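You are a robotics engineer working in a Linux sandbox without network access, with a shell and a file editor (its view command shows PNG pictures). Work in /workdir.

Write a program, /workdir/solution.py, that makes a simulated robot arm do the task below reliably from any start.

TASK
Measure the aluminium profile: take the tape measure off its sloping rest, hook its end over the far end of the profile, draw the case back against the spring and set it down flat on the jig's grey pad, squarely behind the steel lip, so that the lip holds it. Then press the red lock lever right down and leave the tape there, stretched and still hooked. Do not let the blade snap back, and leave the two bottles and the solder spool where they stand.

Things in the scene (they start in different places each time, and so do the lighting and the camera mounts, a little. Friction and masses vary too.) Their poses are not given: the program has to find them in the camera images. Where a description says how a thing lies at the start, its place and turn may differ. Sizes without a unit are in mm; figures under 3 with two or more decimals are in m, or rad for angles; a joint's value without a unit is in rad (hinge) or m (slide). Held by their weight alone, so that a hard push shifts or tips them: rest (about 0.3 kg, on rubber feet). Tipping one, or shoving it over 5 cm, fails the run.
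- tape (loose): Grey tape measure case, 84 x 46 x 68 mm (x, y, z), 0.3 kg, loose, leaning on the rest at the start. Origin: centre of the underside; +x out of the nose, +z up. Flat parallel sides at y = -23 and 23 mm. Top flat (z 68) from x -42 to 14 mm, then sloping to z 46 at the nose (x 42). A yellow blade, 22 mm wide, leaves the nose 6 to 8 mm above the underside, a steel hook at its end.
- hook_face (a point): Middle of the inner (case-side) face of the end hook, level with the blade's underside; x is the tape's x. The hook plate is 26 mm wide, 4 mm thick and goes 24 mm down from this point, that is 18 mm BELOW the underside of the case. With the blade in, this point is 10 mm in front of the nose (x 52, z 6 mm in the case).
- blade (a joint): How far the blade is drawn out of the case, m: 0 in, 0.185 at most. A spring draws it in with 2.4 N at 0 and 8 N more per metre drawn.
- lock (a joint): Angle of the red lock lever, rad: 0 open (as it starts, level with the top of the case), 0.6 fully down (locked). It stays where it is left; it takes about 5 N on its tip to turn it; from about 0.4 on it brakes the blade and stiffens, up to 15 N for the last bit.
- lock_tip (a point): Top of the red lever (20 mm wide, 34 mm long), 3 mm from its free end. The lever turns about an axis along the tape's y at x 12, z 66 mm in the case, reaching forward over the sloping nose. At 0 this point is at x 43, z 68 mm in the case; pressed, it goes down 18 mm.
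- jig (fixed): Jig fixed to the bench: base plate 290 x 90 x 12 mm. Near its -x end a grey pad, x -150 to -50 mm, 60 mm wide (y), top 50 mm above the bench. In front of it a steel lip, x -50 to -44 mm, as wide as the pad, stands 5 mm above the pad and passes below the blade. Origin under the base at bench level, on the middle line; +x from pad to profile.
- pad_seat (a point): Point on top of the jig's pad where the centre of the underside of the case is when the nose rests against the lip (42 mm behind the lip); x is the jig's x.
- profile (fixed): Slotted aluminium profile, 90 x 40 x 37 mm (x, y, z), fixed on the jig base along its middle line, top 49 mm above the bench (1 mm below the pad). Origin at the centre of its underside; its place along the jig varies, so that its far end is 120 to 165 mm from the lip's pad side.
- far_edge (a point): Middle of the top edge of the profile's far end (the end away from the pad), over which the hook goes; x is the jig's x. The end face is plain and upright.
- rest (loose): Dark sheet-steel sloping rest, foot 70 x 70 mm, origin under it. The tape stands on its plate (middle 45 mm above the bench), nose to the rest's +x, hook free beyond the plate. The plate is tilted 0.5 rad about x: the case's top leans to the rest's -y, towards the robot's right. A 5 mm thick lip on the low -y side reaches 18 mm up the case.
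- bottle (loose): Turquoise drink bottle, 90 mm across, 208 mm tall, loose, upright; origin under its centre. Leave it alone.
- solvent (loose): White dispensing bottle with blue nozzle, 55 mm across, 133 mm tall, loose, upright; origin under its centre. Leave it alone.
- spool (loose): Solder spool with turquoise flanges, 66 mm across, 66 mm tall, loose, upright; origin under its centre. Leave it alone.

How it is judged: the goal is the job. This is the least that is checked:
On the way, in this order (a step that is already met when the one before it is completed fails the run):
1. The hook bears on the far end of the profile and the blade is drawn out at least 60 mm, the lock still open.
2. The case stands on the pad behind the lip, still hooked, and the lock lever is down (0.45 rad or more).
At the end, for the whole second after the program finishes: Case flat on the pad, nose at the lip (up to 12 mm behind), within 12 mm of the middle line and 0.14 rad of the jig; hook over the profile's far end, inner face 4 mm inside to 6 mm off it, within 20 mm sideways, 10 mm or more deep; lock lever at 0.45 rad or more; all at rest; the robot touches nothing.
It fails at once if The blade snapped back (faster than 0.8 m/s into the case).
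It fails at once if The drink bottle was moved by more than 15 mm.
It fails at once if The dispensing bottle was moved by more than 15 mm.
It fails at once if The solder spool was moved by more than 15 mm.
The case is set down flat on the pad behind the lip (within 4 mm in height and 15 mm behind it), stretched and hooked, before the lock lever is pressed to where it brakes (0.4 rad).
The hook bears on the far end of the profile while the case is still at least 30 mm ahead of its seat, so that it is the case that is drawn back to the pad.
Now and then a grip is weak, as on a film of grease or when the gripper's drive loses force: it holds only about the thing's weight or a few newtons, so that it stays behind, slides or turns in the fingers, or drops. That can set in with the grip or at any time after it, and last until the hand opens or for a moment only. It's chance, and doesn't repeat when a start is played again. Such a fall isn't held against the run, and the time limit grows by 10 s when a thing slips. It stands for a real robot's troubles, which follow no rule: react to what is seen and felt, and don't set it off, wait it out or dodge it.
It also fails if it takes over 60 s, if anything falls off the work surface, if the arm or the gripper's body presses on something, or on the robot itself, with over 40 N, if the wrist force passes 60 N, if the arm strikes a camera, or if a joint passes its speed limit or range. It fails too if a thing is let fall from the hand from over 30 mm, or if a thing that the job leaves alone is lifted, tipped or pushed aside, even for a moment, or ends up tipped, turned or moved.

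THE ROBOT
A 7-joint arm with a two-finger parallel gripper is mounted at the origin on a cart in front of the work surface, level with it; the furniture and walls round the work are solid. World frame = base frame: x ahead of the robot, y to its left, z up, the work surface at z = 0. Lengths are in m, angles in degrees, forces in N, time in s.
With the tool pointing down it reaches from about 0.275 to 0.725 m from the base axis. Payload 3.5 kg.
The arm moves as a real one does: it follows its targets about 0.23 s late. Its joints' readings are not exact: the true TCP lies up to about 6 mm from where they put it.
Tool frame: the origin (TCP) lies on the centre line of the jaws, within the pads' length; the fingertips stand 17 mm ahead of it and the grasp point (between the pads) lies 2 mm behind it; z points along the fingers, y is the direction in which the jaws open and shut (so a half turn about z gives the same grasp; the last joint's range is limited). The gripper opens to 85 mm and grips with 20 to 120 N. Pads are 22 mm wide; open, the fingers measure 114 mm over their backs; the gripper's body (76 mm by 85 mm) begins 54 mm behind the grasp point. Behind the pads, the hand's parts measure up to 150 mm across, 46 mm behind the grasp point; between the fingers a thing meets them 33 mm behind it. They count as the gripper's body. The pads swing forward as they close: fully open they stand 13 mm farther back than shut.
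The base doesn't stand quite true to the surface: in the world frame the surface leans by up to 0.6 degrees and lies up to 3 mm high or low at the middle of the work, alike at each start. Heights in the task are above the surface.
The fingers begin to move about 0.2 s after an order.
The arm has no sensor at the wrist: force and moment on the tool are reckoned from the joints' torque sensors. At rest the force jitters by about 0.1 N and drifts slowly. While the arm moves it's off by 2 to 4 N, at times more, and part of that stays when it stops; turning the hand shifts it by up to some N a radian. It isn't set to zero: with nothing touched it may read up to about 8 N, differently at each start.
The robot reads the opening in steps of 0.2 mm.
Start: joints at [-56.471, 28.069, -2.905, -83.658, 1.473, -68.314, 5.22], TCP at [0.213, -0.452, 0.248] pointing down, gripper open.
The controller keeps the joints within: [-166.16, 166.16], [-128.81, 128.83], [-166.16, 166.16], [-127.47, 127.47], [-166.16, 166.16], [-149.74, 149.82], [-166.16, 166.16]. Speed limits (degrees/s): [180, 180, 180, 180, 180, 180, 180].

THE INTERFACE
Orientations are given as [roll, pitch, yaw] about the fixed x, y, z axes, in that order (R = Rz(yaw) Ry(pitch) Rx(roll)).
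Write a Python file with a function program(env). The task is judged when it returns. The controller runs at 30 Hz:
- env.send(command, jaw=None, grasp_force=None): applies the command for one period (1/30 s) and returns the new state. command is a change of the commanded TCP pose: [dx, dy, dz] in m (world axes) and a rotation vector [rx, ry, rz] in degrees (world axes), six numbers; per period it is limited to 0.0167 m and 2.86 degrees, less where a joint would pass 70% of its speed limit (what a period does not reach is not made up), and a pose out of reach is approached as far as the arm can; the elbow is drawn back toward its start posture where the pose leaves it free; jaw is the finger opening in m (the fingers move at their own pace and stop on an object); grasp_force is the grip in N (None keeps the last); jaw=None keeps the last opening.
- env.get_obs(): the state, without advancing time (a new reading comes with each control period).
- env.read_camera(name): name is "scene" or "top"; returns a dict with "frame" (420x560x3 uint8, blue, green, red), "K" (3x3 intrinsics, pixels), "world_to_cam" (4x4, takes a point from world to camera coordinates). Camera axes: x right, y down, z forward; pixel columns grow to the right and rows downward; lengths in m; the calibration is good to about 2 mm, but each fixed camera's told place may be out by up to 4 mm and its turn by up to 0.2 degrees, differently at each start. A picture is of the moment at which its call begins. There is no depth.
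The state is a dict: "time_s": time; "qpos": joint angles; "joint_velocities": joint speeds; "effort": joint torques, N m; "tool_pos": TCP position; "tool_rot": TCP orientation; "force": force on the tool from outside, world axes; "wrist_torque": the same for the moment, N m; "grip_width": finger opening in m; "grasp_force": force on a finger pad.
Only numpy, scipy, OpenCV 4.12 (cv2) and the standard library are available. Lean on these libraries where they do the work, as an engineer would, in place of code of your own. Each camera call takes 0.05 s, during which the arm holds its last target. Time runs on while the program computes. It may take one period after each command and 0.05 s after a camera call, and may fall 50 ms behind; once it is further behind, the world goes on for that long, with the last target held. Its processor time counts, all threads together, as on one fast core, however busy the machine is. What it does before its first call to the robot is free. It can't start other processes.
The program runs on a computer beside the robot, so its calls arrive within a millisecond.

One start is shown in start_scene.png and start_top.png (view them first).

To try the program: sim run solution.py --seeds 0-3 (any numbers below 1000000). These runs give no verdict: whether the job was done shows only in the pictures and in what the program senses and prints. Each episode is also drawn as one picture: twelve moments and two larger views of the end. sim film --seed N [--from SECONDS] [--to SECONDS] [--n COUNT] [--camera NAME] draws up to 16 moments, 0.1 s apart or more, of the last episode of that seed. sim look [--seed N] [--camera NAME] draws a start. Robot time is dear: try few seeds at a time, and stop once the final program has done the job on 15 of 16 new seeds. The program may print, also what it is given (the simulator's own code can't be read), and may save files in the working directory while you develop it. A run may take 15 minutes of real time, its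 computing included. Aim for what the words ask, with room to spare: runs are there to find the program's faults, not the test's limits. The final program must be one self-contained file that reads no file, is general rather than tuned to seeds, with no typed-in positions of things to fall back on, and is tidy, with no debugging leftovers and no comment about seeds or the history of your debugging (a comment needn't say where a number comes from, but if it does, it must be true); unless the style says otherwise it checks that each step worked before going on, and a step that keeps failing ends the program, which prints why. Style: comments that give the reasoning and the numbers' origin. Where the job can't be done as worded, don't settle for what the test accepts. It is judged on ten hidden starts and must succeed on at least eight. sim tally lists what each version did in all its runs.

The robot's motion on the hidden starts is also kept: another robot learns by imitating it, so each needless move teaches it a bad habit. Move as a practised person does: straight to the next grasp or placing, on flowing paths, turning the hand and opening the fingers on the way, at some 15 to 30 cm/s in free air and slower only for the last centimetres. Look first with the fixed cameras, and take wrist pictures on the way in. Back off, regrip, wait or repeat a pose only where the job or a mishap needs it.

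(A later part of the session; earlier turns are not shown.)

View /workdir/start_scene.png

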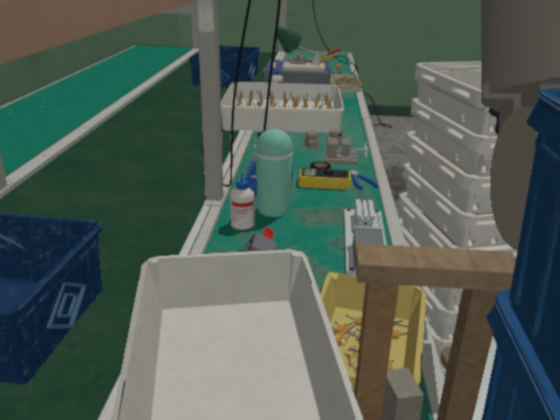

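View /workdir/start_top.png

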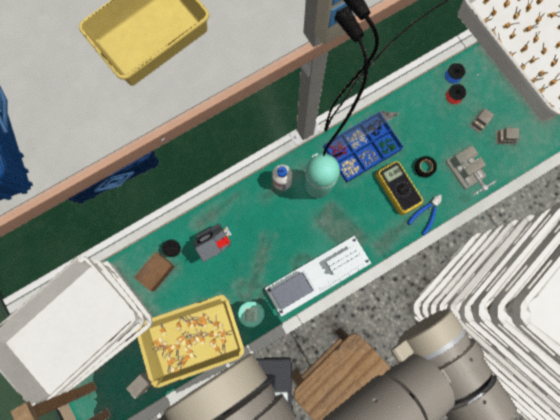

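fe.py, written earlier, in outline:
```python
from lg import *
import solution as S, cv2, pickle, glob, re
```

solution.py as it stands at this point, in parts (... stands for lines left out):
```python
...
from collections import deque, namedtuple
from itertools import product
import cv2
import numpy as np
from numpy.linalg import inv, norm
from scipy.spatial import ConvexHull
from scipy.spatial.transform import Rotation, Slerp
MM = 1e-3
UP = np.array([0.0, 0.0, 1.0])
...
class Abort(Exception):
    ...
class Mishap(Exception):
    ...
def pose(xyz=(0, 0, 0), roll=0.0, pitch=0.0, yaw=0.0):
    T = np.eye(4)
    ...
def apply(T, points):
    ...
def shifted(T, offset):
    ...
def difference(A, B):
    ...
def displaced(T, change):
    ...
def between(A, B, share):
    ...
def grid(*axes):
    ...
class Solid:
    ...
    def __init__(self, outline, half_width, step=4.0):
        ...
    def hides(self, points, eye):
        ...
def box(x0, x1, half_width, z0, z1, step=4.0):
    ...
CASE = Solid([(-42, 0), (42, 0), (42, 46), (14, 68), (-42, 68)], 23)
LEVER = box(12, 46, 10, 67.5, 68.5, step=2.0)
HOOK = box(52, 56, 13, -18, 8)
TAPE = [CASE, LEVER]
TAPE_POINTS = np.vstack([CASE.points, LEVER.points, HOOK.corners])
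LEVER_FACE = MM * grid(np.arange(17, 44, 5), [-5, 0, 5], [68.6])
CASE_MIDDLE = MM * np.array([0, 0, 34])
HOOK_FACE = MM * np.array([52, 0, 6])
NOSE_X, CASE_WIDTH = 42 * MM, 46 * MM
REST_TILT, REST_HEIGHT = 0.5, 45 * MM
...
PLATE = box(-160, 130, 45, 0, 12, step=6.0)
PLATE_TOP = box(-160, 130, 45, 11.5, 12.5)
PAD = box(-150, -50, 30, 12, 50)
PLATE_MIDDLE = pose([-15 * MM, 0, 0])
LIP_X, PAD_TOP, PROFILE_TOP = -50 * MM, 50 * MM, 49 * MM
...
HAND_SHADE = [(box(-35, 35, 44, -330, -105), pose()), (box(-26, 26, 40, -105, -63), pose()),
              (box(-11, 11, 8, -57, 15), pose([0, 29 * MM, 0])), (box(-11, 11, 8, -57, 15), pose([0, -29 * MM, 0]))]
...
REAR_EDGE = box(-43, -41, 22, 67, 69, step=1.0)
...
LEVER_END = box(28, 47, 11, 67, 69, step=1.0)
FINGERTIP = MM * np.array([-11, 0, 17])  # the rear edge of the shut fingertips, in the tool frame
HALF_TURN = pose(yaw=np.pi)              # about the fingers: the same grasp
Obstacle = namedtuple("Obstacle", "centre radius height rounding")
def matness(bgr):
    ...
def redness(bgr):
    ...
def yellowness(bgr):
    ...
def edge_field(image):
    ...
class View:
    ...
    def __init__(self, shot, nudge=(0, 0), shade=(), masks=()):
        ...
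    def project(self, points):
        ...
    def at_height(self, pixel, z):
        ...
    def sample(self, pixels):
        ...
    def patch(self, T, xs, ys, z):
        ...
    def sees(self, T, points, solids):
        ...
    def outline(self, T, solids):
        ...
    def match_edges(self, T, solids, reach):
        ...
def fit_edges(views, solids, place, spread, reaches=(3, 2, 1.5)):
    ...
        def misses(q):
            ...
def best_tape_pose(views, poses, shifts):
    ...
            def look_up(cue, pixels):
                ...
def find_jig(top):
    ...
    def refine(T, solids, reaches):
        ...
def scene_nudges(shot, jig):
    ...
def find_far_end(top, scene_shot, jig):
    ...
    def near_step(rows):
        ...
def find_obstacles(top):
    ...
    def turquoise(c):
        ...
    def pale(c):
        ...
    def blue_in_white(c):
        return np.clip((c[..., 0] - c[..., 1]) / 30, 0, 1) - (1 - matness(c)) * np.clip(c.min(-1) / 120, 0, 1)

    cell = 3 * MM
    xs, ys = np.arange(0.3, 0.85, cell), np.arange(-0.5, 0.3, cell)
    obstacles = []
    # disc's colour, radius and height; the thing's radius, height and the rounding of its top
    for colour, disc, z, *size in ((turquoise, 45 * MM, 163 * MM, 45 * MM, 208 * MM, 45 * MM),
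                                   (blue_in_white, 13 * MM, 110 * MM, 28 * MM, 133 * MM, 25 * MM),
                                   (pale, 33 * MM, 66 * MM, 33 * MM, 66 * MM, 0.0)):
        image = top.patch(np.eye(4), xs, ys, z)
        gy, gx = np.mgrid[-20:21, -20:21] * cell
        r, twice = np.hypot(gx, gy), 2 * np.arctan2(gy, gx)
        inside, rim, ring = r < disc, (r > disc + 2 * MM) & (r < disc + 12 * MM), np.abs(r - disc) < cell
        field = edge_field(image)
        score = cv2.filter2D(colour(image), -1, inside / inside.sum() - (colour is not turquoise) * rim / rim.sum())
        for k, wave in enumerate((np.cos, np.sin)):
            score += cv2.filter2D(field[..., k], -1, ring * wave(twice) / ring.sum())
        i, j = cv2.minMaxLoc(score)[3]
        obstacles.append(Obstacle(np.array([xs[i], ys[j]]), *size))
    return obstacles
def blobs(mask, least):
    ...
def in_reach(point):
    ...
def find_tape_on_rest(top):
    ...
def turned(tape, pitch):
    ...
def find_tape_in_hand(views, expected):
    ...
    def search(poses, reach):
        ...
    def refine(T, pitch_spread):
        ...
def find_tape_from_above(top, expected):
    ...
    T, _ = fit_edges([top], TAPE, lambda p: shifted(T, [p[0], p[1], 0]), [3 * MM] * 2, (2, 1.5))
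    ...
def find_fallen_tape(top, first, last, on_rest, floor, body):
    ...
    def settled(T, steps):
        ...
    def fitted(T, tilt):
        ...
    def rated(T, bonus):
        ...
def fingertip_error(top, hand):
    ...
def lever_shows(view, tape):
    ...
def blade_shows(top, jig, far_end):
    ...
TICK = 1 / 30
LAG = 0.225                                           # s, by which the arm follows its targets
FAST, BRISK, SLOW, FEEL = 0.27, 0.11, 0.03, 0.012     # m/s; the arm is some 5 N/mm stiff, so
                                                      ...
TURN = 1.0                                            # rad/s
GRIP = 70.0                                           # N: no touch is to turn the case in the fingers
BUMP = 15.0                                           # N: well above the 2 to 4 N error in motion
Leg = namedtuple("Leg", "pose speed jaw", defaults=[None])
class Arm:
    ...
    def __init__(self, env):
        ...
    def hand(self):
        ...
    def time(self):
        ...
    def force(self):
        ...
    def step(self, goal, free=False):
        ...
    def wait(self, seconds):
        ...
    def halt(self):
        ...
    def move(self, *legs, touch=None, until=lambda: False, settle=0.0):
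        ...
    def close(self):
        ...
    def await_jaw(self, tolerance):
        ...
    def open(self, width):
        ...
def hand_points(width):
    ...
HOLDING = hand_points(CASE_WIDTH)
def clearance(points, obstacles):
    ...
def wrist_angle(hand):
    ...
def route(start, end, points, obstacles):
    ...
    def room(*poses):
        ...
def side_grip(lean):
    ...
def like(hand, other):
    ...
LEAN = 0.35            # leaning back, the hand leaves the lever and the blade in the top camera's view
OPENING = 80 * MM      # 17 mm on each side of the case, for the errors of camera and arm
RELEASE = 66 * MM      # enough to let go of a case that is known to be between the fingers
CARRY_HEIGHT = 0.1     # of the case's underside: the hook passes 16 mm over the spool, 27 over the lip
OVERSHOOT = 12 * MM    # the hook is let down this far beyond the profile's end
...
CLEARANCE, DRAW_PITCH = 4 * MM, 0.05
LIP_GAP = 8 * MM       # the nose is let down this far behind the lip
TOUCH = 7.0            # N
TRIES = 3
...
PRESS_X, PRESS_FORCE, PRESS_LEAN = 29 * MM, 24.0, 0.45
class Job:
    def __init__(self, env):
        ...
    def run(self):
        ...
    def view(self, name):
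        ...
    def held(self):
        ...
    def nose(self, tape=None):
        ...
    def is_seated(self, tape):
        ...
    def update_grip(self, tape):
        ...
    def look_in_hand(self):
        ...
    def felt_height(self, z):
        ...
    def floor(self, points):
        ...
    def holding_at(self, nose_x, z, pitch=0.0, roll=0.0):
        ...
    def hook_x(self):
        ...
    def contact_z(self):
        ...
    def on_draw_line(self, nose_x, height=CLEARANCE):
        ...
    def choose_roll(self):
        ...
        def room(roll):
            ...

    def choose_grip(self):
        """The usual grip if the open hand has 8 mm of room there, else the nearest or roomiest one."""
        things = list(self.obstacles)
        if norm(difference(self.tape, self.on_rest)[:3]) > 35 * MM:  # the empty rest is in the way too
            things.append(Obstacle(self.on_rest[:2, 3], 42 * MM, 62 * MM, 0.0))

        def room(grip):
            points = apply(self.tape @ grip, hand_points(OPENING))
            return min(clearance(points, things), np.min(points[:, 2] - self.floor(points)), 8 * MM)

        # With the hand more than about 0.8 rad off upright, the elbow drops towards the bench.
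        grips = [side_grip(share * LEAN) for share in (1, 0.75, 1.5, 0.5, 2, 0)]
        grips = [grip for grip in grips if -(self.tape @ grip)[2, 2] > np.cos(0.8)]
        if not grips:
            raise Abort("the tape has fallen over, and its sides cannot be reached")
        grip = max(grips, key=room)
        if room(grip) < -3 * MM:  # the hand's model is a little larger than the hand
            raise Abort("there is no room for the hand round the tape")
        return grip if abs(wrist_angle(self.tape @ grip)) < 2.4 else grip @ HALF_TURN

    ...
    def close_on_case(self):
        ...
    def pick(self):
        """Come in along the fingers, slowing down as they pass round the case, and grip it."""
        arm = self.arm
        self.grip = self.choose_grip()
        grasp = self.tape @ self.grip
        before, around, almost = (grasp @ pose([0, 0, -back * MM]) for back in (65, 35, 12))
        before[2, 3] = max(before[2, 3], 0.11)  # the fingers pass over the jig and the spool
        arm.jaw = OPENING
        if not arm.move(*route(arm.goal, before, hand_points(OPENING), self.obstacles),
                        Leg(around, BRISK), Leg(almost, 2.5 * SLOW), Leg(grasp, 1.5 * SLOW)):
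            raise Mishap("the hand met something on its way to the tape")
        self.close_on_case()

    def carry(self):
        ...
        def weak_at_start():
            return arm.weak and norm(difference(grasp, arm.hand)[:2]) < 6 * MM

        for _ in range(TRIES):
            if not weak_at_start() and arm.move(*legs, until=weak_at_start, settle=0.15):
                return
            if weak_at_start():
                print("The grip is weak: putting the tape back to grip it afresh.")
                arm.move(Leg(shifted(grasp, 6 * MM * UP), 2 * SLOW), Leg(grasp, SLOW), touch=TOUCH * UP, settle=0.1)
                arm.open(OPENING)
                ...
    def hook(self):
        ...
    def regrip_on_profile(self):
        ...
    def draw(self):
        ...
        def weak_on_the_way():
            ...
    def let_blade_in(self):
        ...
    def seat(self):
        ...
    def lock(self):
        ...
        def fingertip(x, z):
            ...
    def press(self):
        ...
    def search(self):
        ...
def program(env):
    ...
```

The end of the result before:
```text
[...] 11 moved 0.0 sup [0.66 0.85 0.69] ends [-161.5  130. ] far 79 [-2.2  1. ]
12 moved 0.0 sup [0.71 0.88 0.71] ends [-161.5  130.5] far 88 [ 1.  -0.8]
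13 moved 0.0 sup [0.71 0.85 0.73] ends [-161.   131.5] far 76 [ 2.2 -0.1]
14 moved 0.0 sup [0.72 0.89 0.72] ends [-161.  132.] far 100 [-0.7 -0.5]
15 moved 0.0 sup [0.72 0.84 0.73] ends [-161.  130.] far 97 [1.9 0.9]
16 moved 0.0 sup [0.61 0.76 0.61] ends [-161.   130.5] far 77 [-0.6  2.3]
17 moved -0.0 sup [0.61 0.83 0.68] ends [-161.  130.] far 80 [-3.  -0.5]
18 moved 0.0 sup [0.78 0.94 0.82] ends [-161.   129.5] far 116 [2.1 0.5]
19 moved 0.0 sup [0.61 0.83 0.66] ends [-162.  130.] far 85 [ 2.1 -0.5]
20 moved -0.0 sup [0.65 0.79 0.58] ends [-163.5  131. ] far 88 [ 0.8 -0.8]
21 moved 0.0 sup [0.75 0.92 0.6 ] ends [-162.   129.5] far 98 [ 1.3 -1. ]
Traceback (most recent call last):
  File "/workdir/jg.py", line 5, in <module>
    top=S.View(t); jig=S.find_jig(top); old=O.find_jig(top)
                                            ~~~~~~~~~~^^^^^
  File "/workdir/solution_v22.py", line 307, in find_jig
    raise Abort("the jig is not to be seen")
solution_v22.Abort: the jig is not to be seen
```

```bash
cd /workdir && cat > al.py <<'E'
from fe import *
import time
obs=pickle.load(open('data/s000.pkl','rb'))['obs']
R=[];Q=[]
for n,t,s in shots():
    if n<20: continue
    class E:
        def read_camera(_,k): return t if k=='top' else s
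        def get_obs(_): return obs
    try:
        t0=time.process_time(); j=S.Job(E()); g=j.choose_grip(); dt=time.process_time()-t0
        j.grip=g; gr=j.tape@g; before=gr@S.pose([0,0,-.065]); r1=S.route(j.home,before,S.hand_points(S.OPENING),j.obstacles)
        room=S.clearance(S.apply(gr,S.hand_points(S.OPENING)),j.obstacles)
        pts=np.vstack([S.HOLDING,S.apply(S.inv(g),S.TAPE_POINTS)]); r2=S.route(S.shifted(gr,[0,0,.045]),j.holding_at(j.hook_x,.1,.05,j.roll),pts,j.obstacles)
        rm=min(S.clearance(S.apply(j.on_draw_line(x),S.HOLDING),j.obstacles) for x in np.linspace(-.058,j.hook_x,14))
        print(n,'%.2fs'%dt,'far',round(j.far_end*1e3),j.nudge['scene'].round(1),'roll',j.roll,'lean %.2f'%np.arcsin(g[0,2]),'room pick %.0f draw %.0f'%(room*1e3,rm*1e3),'score %.2f'%S.best_tape_pose([j.first],[j.on_rest],np.zeros((1,3)))[0])
    except S.Abort as e: print(n,'ABORT',e); continue
    top=j.first; a=cv2.resize(t['frame'][120:320,170:440],None,fx=1.66,fy=1.66,interpolation=cv2.INTER_CUBIC)
    def dots(P,c):
        for p in P: a[tuple(np.clip(((p-[170,120]+.5)*1.66).astype(int)[::-1],0,np.array(a.shape[:2])-1))]=c
    dots(top.outline(j.jig,[S.PLATE,S.PAD,S.box(j.far_end*1e3-90,j.far_end*1e3,20,48,49,2)])[1],(0,0,255)); dots(top.outline(j.on_rest,S.TAPE)[1],(0,255,255))
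    for o in j.obstacles:
        w=np.arange(60)*np.pi/30; dots(top.project(np.c_[o.centre+o.radius*np.c_[np.cos(w),np.sin(w)],np.full(60,o.height-o.rounding)]),(255,0,255))
    cv2.putText(a,str(n),(2,18),0,.7,(0,0,255),2);R.append(a)
while len(R)%4:R.append(R[0]*0)
M=[np.hstack(R[i:i+4]) for i in range(0,len(R),4)]
cv2.imwrite('p1.png',np.vstack(M[:5]));cv2.imwrite('p2.png',np.vstack(M[5:]))
E
python3 al.py
```

View /workdir/p1.png

View /workdir/p2.png

```text
20 0.75s far 88 [ 0.8 -0.8] roll 0.0 lean 0.35 room pick 62 draw 46 score 0.97
21 0.70s far 98 [ 1.3 -1. ] roll 0.0 lean 0.35 room pick 54 draw 73 score 1.02
22 0.79s far 91 [1.3 0.7] roll 0.0 lean 0.35 room pick 11 draw 70 score 1.06
23 0.69s far 75 [ 3.5 -2.5] roll 0.0 lean 0.35 room pick 60 draw 82 score 1.04
24 0.70s far 87 [-0.4 -0.6] roll 0.0 lean 0.35 room pick 18 draw 115 score 0.99
25 0.66s far 71 [1.5 1.4] roll 0.0 lean 0.35 room pick 23 draw 42 score 0.98
26 0.69s far 108 [-2.1  1.8] roll 0.0 lean 0.35 room pick 33 draw 38 score 1.09
27 0.68s far 111 [0.1 1.5] roll 0.0 lean 0.35 room pick 52 draw 51 score 1.08
28 0.67s far 77 [1.2 1.7] roll 0.0 lean 0.35 room pick 63 draw 51 score 1.02
29 0.69s far 79 [-1.4 -1. ] roll 0.0 lean 0.35 room pick 106 draw 104 score 1.00
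30 0.70s far 105 [-2.3 -0.4] roll 0.0 lean 0.35 room pick 72 draw 70 score 1.00
31 0.70s far 100 [1.8 0. ] roll 0.0 lean 0.35 room pick 110 draw 40 score 1.00
32 0.67s far 103 [ 2.1 -1.2] roll 0.0 lean 0.35 room pick 102 draw 105 score 1.04
33 0.67s far 97 [ 2.6 -0. ] roll 0.0 lean 0.35 room pick 11 draw 75 score 1.02
34 0.69s far 93 [-3.5  0. ] roll 0.0 lean 0.35 room pick 95 draw 54 score 1.02
35 0.69s far 75 [ 1.2 -3.2] roll 0.0 lean 0.35 room pick 58 draw 81 score 1.05
36 0.92s far 101 [-1.1  0.8] roll 0.0 lean 0.35 room pick 64 draw 48 score 1.04
37 0.69s far 87 [1.3 0.3] roll 0.0 lean 0.35 room pick 64 draw 56 score 1.05
38 0.69s far 77 [ 2.6 -1. ] roll 0.0 lean 0.35 room pick 74 draw 98 score 1.00
39 0.68s far 98 [-0.2 -1.1] roll 0.0 lean 0.35 room pick 55 draw 78 score 1.06
40 0.68s far 103 [-4.3  0.2] roll 0.0 lean 0.35 room pick 115 draw 92 score 0.99
41 0.71s far 109 [ 0.5 -1.3] roll 0.0 lean 0.35 room pick 62 draw 66 score 0.98
42 0.69s far 74 [-0.5 -2.5] roll 0.08 lean 0.00 room pick 2 draw 23 score 1.03
43 0.82s far 99 [-0.8  0.8] roll 0.0 lean 0.35 room pick 75 draw 90 score 1.05
44 0.68s far 83 [ 0.6 -0.2] roll 0.0 lean 0.35 room pick 38 draw 106 score 0.99
45 0.72s far 96 [-0.4  1.8] roll 0.0 lean 0.35 room pick 65 draw 66 score 1.04
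46 0.68s far 113 [1.3 2.3] roll 0.0 lean 0.35 room pick 15 draw 47 score 1.13
47 0.68s far 116 [ 0.9 -1.1] roll 0.0 lean 0.35 room pick 124 draw 76 score 1.02
48 0.66s far 116 [-0.9  0.1] roll 0.0 lean 0.35 room pick 90 draw 80 score 1.02
49 0.67s far 100 [-1.1  0.8] roll 0.0 lean 0.35 room pick 78 draw 69 score 1.01
103 0.74s far 100 [ 2.9 -1.5] roll 0.12 lean 0.35 room pick 68 draw 15 score 1.01
105 0.70s far 90 [ 2.2 -3.2] roll 0.0 lean 0.35 room pick 66 draw 39 score 1.03
114 0.67s far 98 [-4.  1.] roll 0.0 lean 0.35 room pick 57 draw 98 score 1.03
115 0.88s far 72 [-1.1 -1.5] roll 0.0 lean 0.35 room pick 37 draw 58 score 1.03
```

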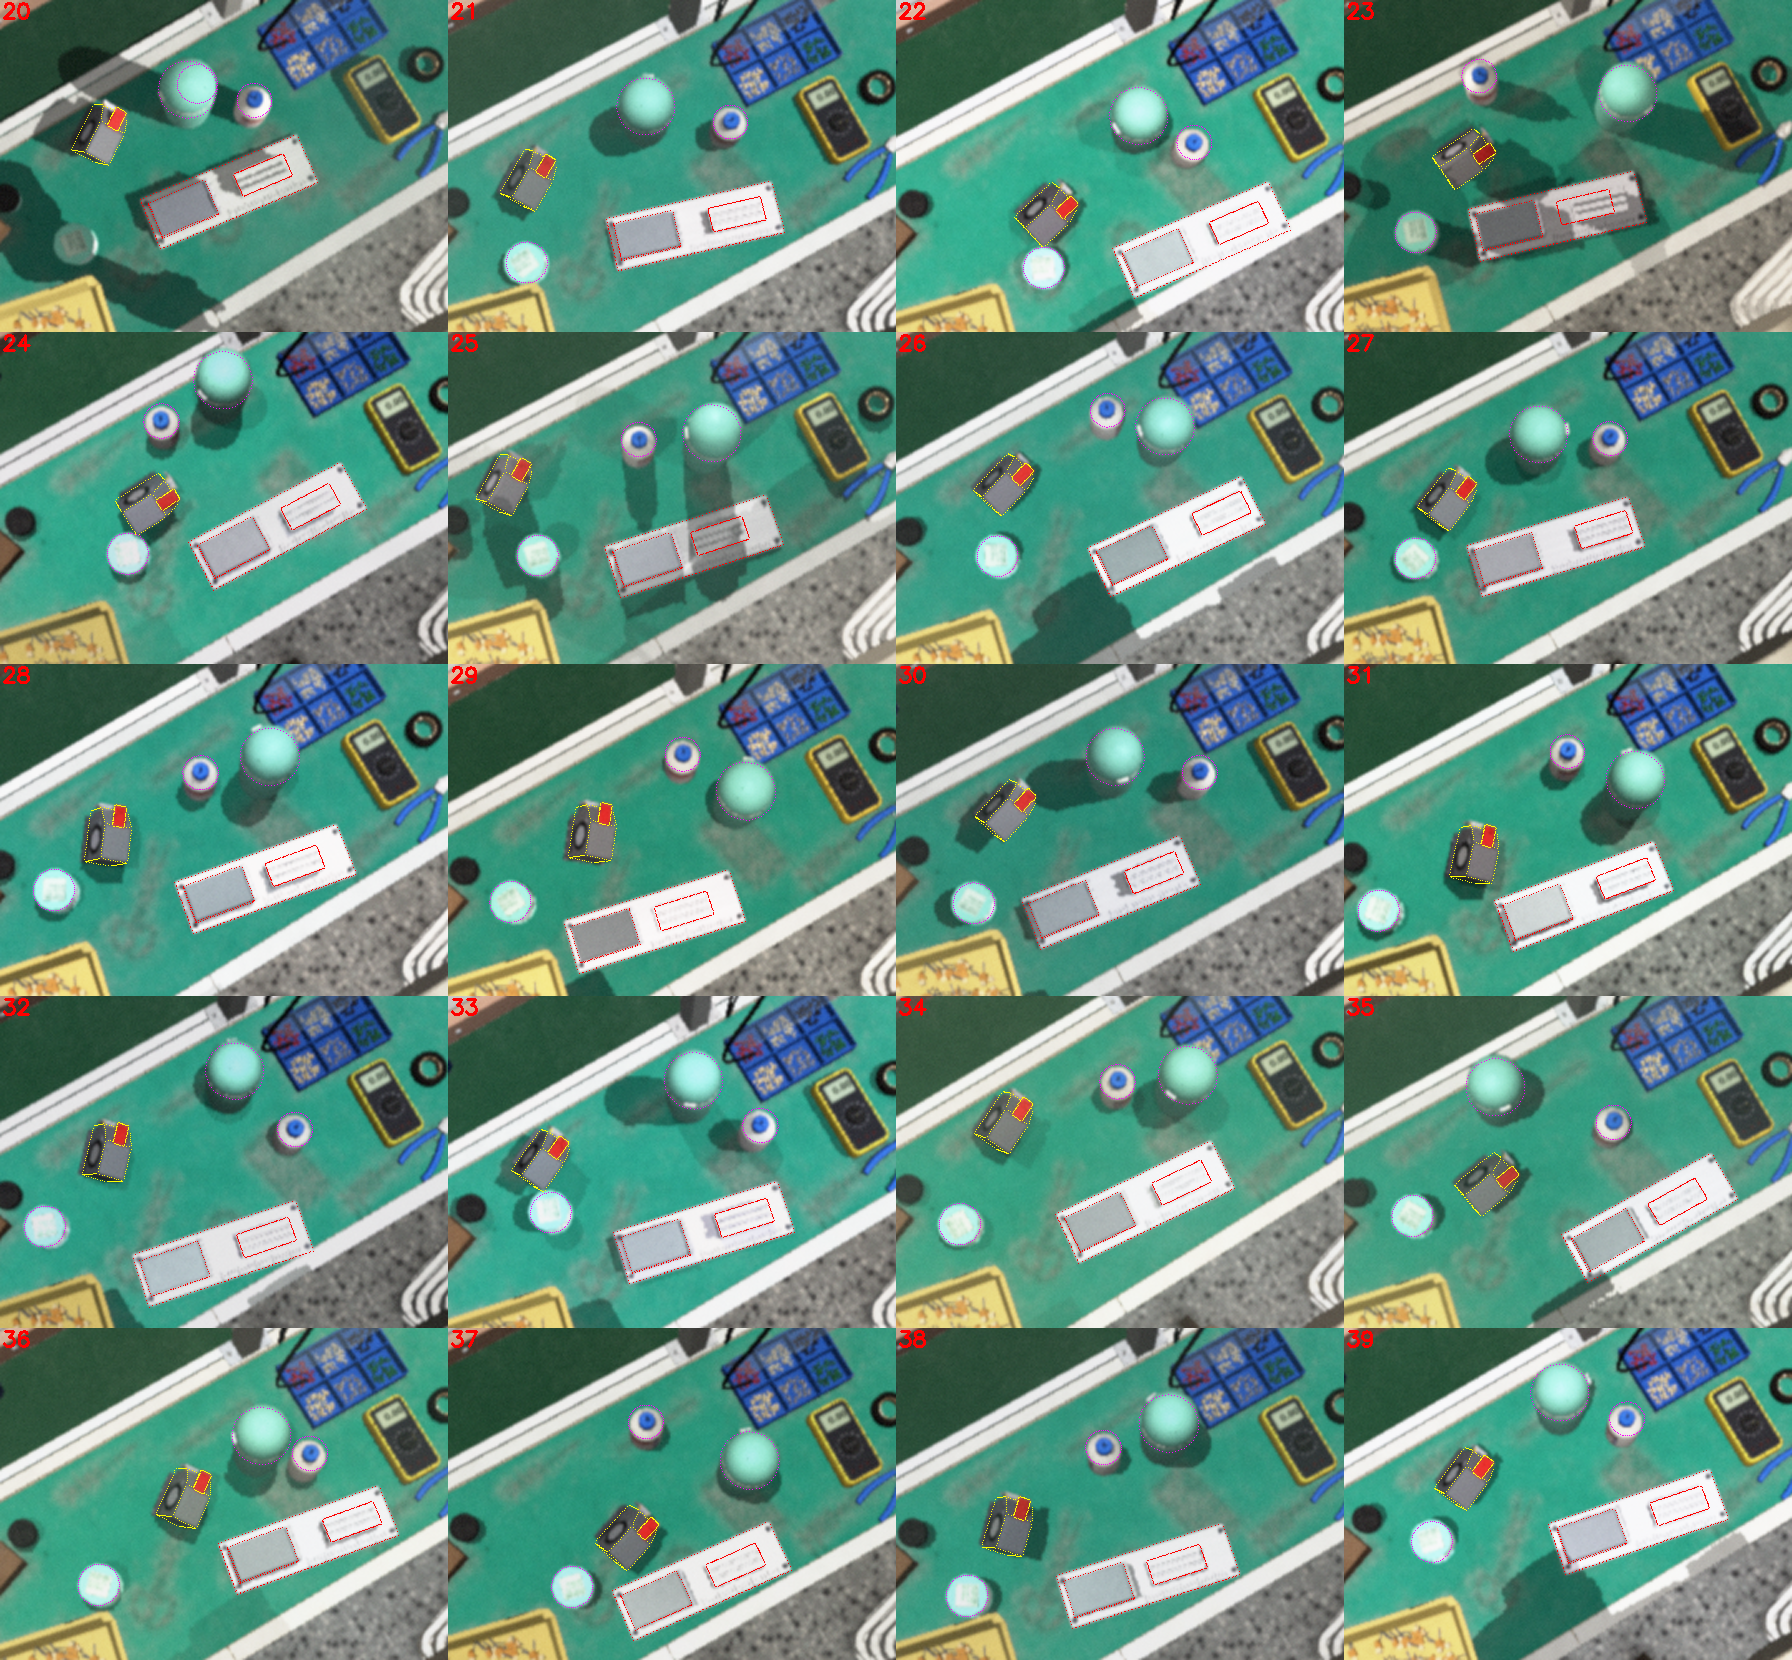

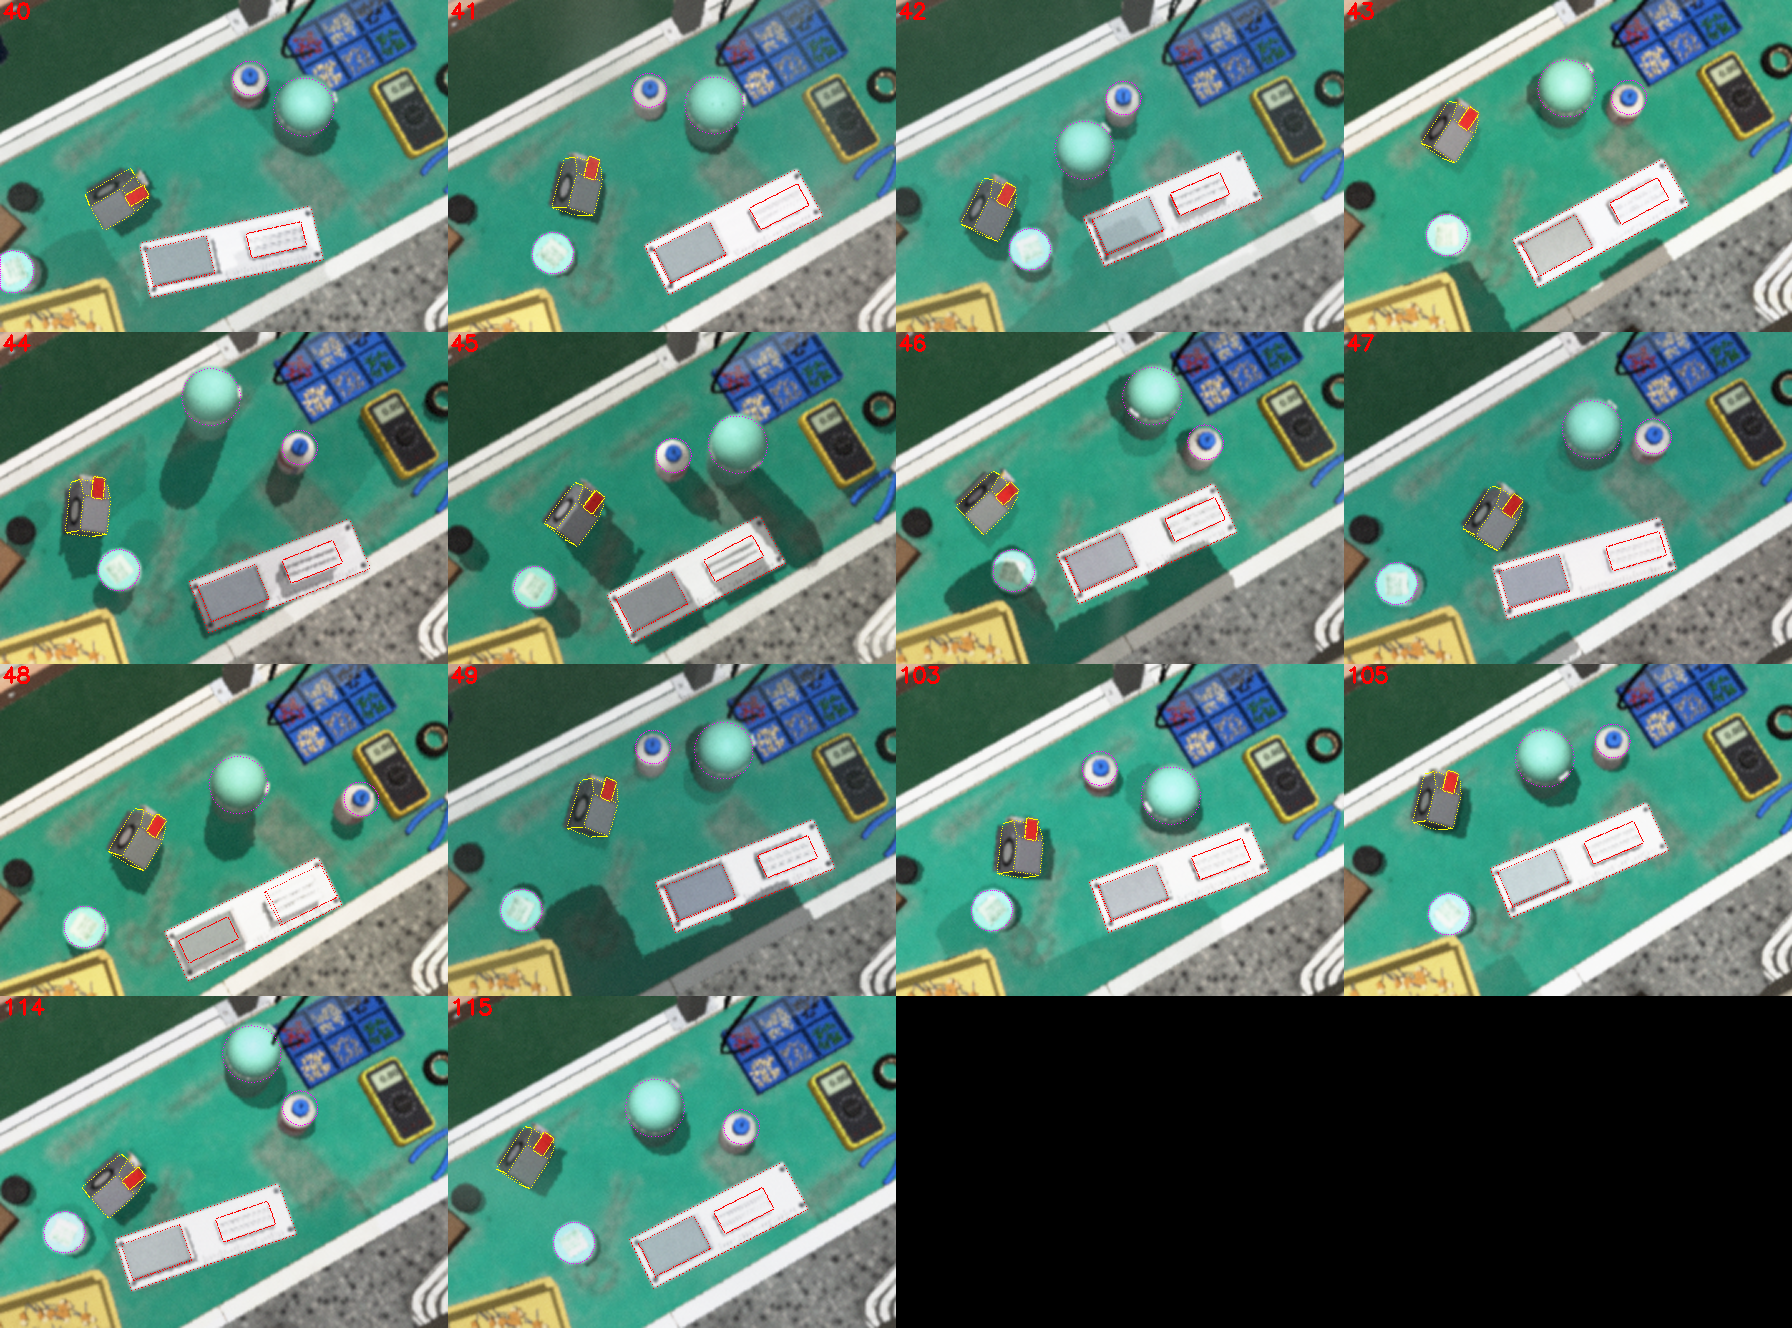

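```bash
cd /workdir && python3 - <<'E'
s=open('solution.py').read()
s=s.replace('''        i, j = cv2.minMaxLoc(score)[3]
        obstacles.append(Obstacle(np.array([xs[i], ys[j]]), *size))
''','''        for found in obstacles:  # the bottle's bright top would outdo a spool in the shade
            x, y, _ = top.at_height(top.project([*found.centre, found.height - found.rounding]), z)
            score[np.hypot(xs - x, ys[:, None] - y) < found.radius] = -np.inf
        i, j = cv2.minMaxLoc(score)[3]
        obstacles.append(Obstacle(np.array([xs[i], ys[j]]), *size))
''')
s=s.replace('''        """The usual grip if the open hand has 8 mm of room there, else the nearest or roomiest one."""''',
'''        """The usual grip and opening if the hand has 8 mm of room there, else the nearest or roomiest."""''')
s=s.replace('''        def room(grip):
            points = apply(self.tape @ grip, hand_points(OPENING))
''','''        def room(grip, opening):
            points = apply(self.tape @ grip, hand_points(opening))
''')
s=s.replace('''        grip = max(grips, key=room)
        if room(grip) < -3 * MM:''','''        grip, opening = max(product(grips, (OPENING, OPENING - 10 * MM)), key=lambda choice: room(*choice))
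        if room(grip, opening) < -3 * MM:''')
s=s.replace("        return grip if abs(wrist_angle(self.tape @ grip)) < 2.4 else grip @ HALF_TURN","        return grip if abs(wrist_angle(self.tape @ grip)) < 2.4 else grip @ HALF_TURN, opening")
s=s.replace("        self.grip = self.choose_grip()\n","        self.grip, opening = self.choose_grip()\n")
s=s.replace('''        arm.jaw = OPENING
        if not arm.move(*route(arm.goal, before, hand_points(OPENING)''','''        arm.jaw = opening
        if not arm.move(*route(arm.goal, before, hand_points(opening)''')
s=s.replace('''touch=TOUCH * UP, settle=0.1)
                arm.open(OPENING)''','''touch=TOUCH * UP, settle=0.1)
                arm.open(RELEASE)''')
open('solution.py','w').write(s)
a=open('al.py').read().replace("g=j.choose_grip()","g,op=j.choose_grip()").replace("S.OPENING","op").replace("if n<20: continue","").replace("'roll',","op,'spool',j.obstacles[2].centre.round(3),'roll',")
open('al.py','w').write(a)
E
python3 al.py | cut -c1-130; python3 - <<'E'
import os,sys;os.chdir('/workdir');sys.path.insert(0,'.')
from fe import *
import solution_v22 as O
for n,t,s in shots():
    a,b=S.find_obstacles(S.View(t)),O.find_obstacles(S.View(t))
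    if any(S.norm(x.centre-y.centre)>0 for x,y in zip(a,b)): print(n,[x.centre for x in a],S.View(t).project([*a[2].centre,.066]))
E
```

```text
0 0.71s far 108 [3.2 1.1] 0.08 spool [0.468 0.001] roll 0.0 lean 0.35 room pick 14 draw 72 score 0.97
1 0.78s far 84 [-1.2  0.8] 0.08 spool [0.489 0.016] roll 0.0 lean 0.35 room pick 74 draw 55 score 0.98
2 0.71s far 100 [0.9 3.5] 0.08 spool [0.45 0.1 ] roll 0.0 lean 0.35 room pick 61 draw 49 score 1.04
3 0.98s far 77 [-1.5 -0.1] 0.08 spool [0.459 0.046] roll 0.0 lean 0.35 room pick 53 draw 48 score 1.05
4 0.70s far 99 [-1.9 -1.3] 0.08 spool [0.477 0.016] roll 0.0 lean 0.35 room pick 32 draw 58 score 1.05
5 0.70s far 73 [-2.5 -0.7] 0.08 spool [0.462 0.007] roll 0.0 lean 0.35 room pick 17 draw 95 score 0.98
6 1.03s far 117 [-1.4 -0.4] 0.08 spool [0.45  0.052] roll 0.0 lean 0.35 room pick 74 draw 94 score 1.00
7 0.93s far 103 [1.8 1.5] 0.08 spool [0.447 0.016] roll 0.0 lean 0.35 room pick 53 draw 97 score 1.01
8 0.85s far 77 [-1.9 -1. ] 0.08 spool [ 0.465 -0.017] roll 0.0 lean 0.35 room pick 57 draw 75 score 1.07
9 0.85s far 103 [2.9 0.8] 0.08 spool [0.495 0.022] roll 0.12 lean 0.35 room pick 30 draw 19 score 1.04
10 0.71s far 94 [0.7 0.1] 0.08 spool [0.45 0.04] roll 0.0 lean 0.35 room pick 68 draw 67 score 1.02
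11 0.71s far 79 [-2.2  1. ] 0.08 spool [0.438 0.028] roll 0.0 lean 0.35 room pick 53 draw 112 score 1.04
12 0.70s far 88 [ 1.  -0.8] 0.08 spool [0.432 0.049] roll 0.0 lean 0.35 room pick 69 draw 50 score 1.02
13 0.71s far 76 [ 2.2 -0.1] 0.08 spool [0.462 0.052] roll 0.0 lean 0.35 room pick 71 draw 82 score 0.99
14 0.83s far 100 [-0.7 -0.5] 0.08 spool [0.426 0.115] roll 0.0 lean 0.35 room pick 129 draw 58 score 1.05
15 0.71s far 97 [1.9 0.9] 0.08 spool [0.456 0.07 ] roll 0.0 lean 0.35 room pick 70 draw 92 score 1.05
16 0.71s far 77 [-0.6  2.3] 0.08 spool [0.447 0.094] roll 0.0 lean 0.35 room pick 115 draw 106 score 1.05
17 0.97s far 80 [-3.  -0.5] 0.08 spool [0.462 0.04 ] roll 0.0 lean 0.35 room pick 69 draw 36 score 0.98
18 1.19s far 116 [2.1 0.5] 0.08 spool [0.474 0.022] roll 0.0 lean 0.35 room pick 66 draw 88 score 0.99
19 1.05s far 85 [ 2.1 -0.5] 0.08 spool [ 0.462 -0.005] roll 0.12 lean 0.35 room pick 64 draw 20 score 1.00
20 0.69s far 88 [ 0.8 -0.8] 0.08 spool [0.459 0.022] roll 0.0 lean 0.35 room pick 62 draw 46 score 0.97
21 0.68s far 98 [ 1.3 -1. ] 0.08 spool [0.444 0.025] roll 0.0 lean 0.35 room pick 54 draw 73 score 1.02
22 0.81s far 91 [1.3 0.7] 0.08 spool [ 0.435 -0.074] roll 0.0 lean 0.35 room pick 11 draw 70 score 1.06
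23 0.69s far 75 [ 3.5 -2.5] 0.08 spool [0.465 0.025] roll 0.0 lean 0.35 room pick 60 draw 82 score 1.04
24 0.72s far 87 [-0.4 -0.6] 0.08 spool [ 0.48  -0.026] roll 0.0 lean 0.35 room pick 18 draw 115 score 0.99
25 0.70s far 71 [1.5 1.4] 0.08 spool [0.477 0.004] roll 0.0 lean 0.35 room pick 23 draw 42 score 0.98
26 0.71s far 108 [-2.1  1.8] 0.08 spool [ 0.492 -0.002] roll 0.0 lean 0.35 room pick 33 draw 38 score 1.09
27 0.69s far 111 [0.1 1.5] 0.08 spool [0.471 0.031] roll 0.0 lean 0.35 room pick 52 draw 51 score 1.08
28 0.71s far 77 [1.2 1.7] 0.08 spool [0.492 0.061] roll 0.0 lean 0.35 room pick 63 draw 51 score 1.02
29 0.70s far 79 [-1.4 -1. ] 0.08 spool [0.483 0.067] roll 0.0 lean 0.35 room pick 106 draw 104 score 1.00
30 0.73s far 105 [-2.3 -0.4] 0.08 spool [0.447 0.04 ] roll 0.0 lean 0.35 room pick 72 draw 70 score 1.00
31 0.72s far 100 [1.8 0. ] 0.08 spool [0.453 0.1  ] roll 0.0 lean 0.35 room pick 110 draw 40 score 1.00
32 0.75s far 103 [ 2.1 -1.2] 0.08 spool [0.486 0.088] roll 0.0 lean 0.35 room pick 102 draw 105 score 1.04
33 0.85s far 97 [ 2.6 -0. ] 0.08 spool [0.528 0.013] roll 0.0 lean 0.35 room pick 11 draw 75 score 1.02
34 1.31s far 93 [-3.5  0. ] 0.08 spool [0.474 0.055] roll 0.0 lean 0.35 room pick 95 draw 54 score 1.02
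35 1.11s far 75 [ 1.2 -3.2] 0.08 spool [0.498 0.049] roll 0.0 lean 0.35 room pick 58 draw 81 score 1.05
36 0.84s far 101 [-1.1  0.8] 0.08 spool [0.447 0.016] roll 0.0 lean 0.35 room pick 64 draw 48 score 1.04
37 0.72s far 87 [1.3 0.3] 0.08 spool [ 0.447 -0.032] roll 0.0 lean 0.35 room pick 64 draw 56 score 1.05
38 1.00s far 77 [ 2.6 -1. ] 0.08 spool [0.438 0.055] roll 0.0 lean 0.35 room pick 74 draw 98 score 1.00
39 0.99s far 98 [-0.2 -1.1] 0.08 spool [0.498 0.034] roll 0.0 lean 0.35 room pick 55 draw 78 score 1.06
40 0.80s far 103 [-4.3  0.2] 0.08 spool [0.411 0.145] roll 0.0 lean 0.35 room pick 115 draw 92 score 0.99
41 0.74s far 109 [ 0.5 -1.3] 0.08 spool [ 0.462 -0.008] roll 0.0 lean 0.35 room pick 62 draw 66 score 0.98
42 0.69s far 74 [-0.5 -2.5] 0.07 spool [ 0.465 -0.065] roll 0.08 lean 0.00 room pick 5 draw 23 score 1.03
43 0.74s far 99 [-0.8  0.8] 0.08 spool [0.468 0.004] roll 0.0 lean 0.35 room pick 75 draw 90 score 1.05
44 0.74s far 83 [ 0.6 -0.2] 0.08 spool [ 0.474 -0.017] roll 0.0 lean 0.35 room pick 38 draw 106 score 0.99
45 0.79s far 96 [-0.4  1.8] 0.08 spool [0.462 0.016] roll 0.0 lean 0.35 room pick 65 draw 66 score 1.04
46 1.22s far 113 [1.3 2.3] 0.08 spool [ 0.459 -0.017] roll 0.0 lean 0.35 room pick 15 draw 47 score 1.13
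47 1.19s far 116 [ 0.9 -1.1] 0.08 spool [0.45  0.094] roll 0.0 lean 0.35 room pick 124 draw 76 score 1.02
48 1.19s far 116 [-0.9  0.1] 0.08 spool [0.447 0.031] roll 0.0 lean 0.35 room pick 90 draw 80 score 1.02
49 0.68s far 100 [-1.1  0.8] 0.08 spool [0.456 0.052] roll 0.0 lean 0.35 room pick 78 draw 69 score 1.01
103 0.67s far 100 [ 2.9 -1.5] 0.08 spool [0.471 0.004] roll 0.12 lean 0.35 room pick 68 draw 15 score 1.01
105 0.66s far 90 [ 2.2 -3.2] 0.08 spool [0.447 0.019] roll 0.0 lean 0.35 room pick 66 draw 39 score 1.03
114 0.67s far 98 [-4.  1.] 0.08 spool [0.462 0.058] roll 0.0 lean 0.35 room pick 57 draw 98 score 1.03
115 0.71s far 72 [-1.1 -1.5] 0.08 spool [ 0.462 -0.035] roll 0.0 lean 0.35 room pick 37 draw 58 score 1.03
20 [array([ 0.687, -0.158]), array([ 0.681, -0.266]), array([0.459, 0.022])] [216.31179737 266.43129416]
```

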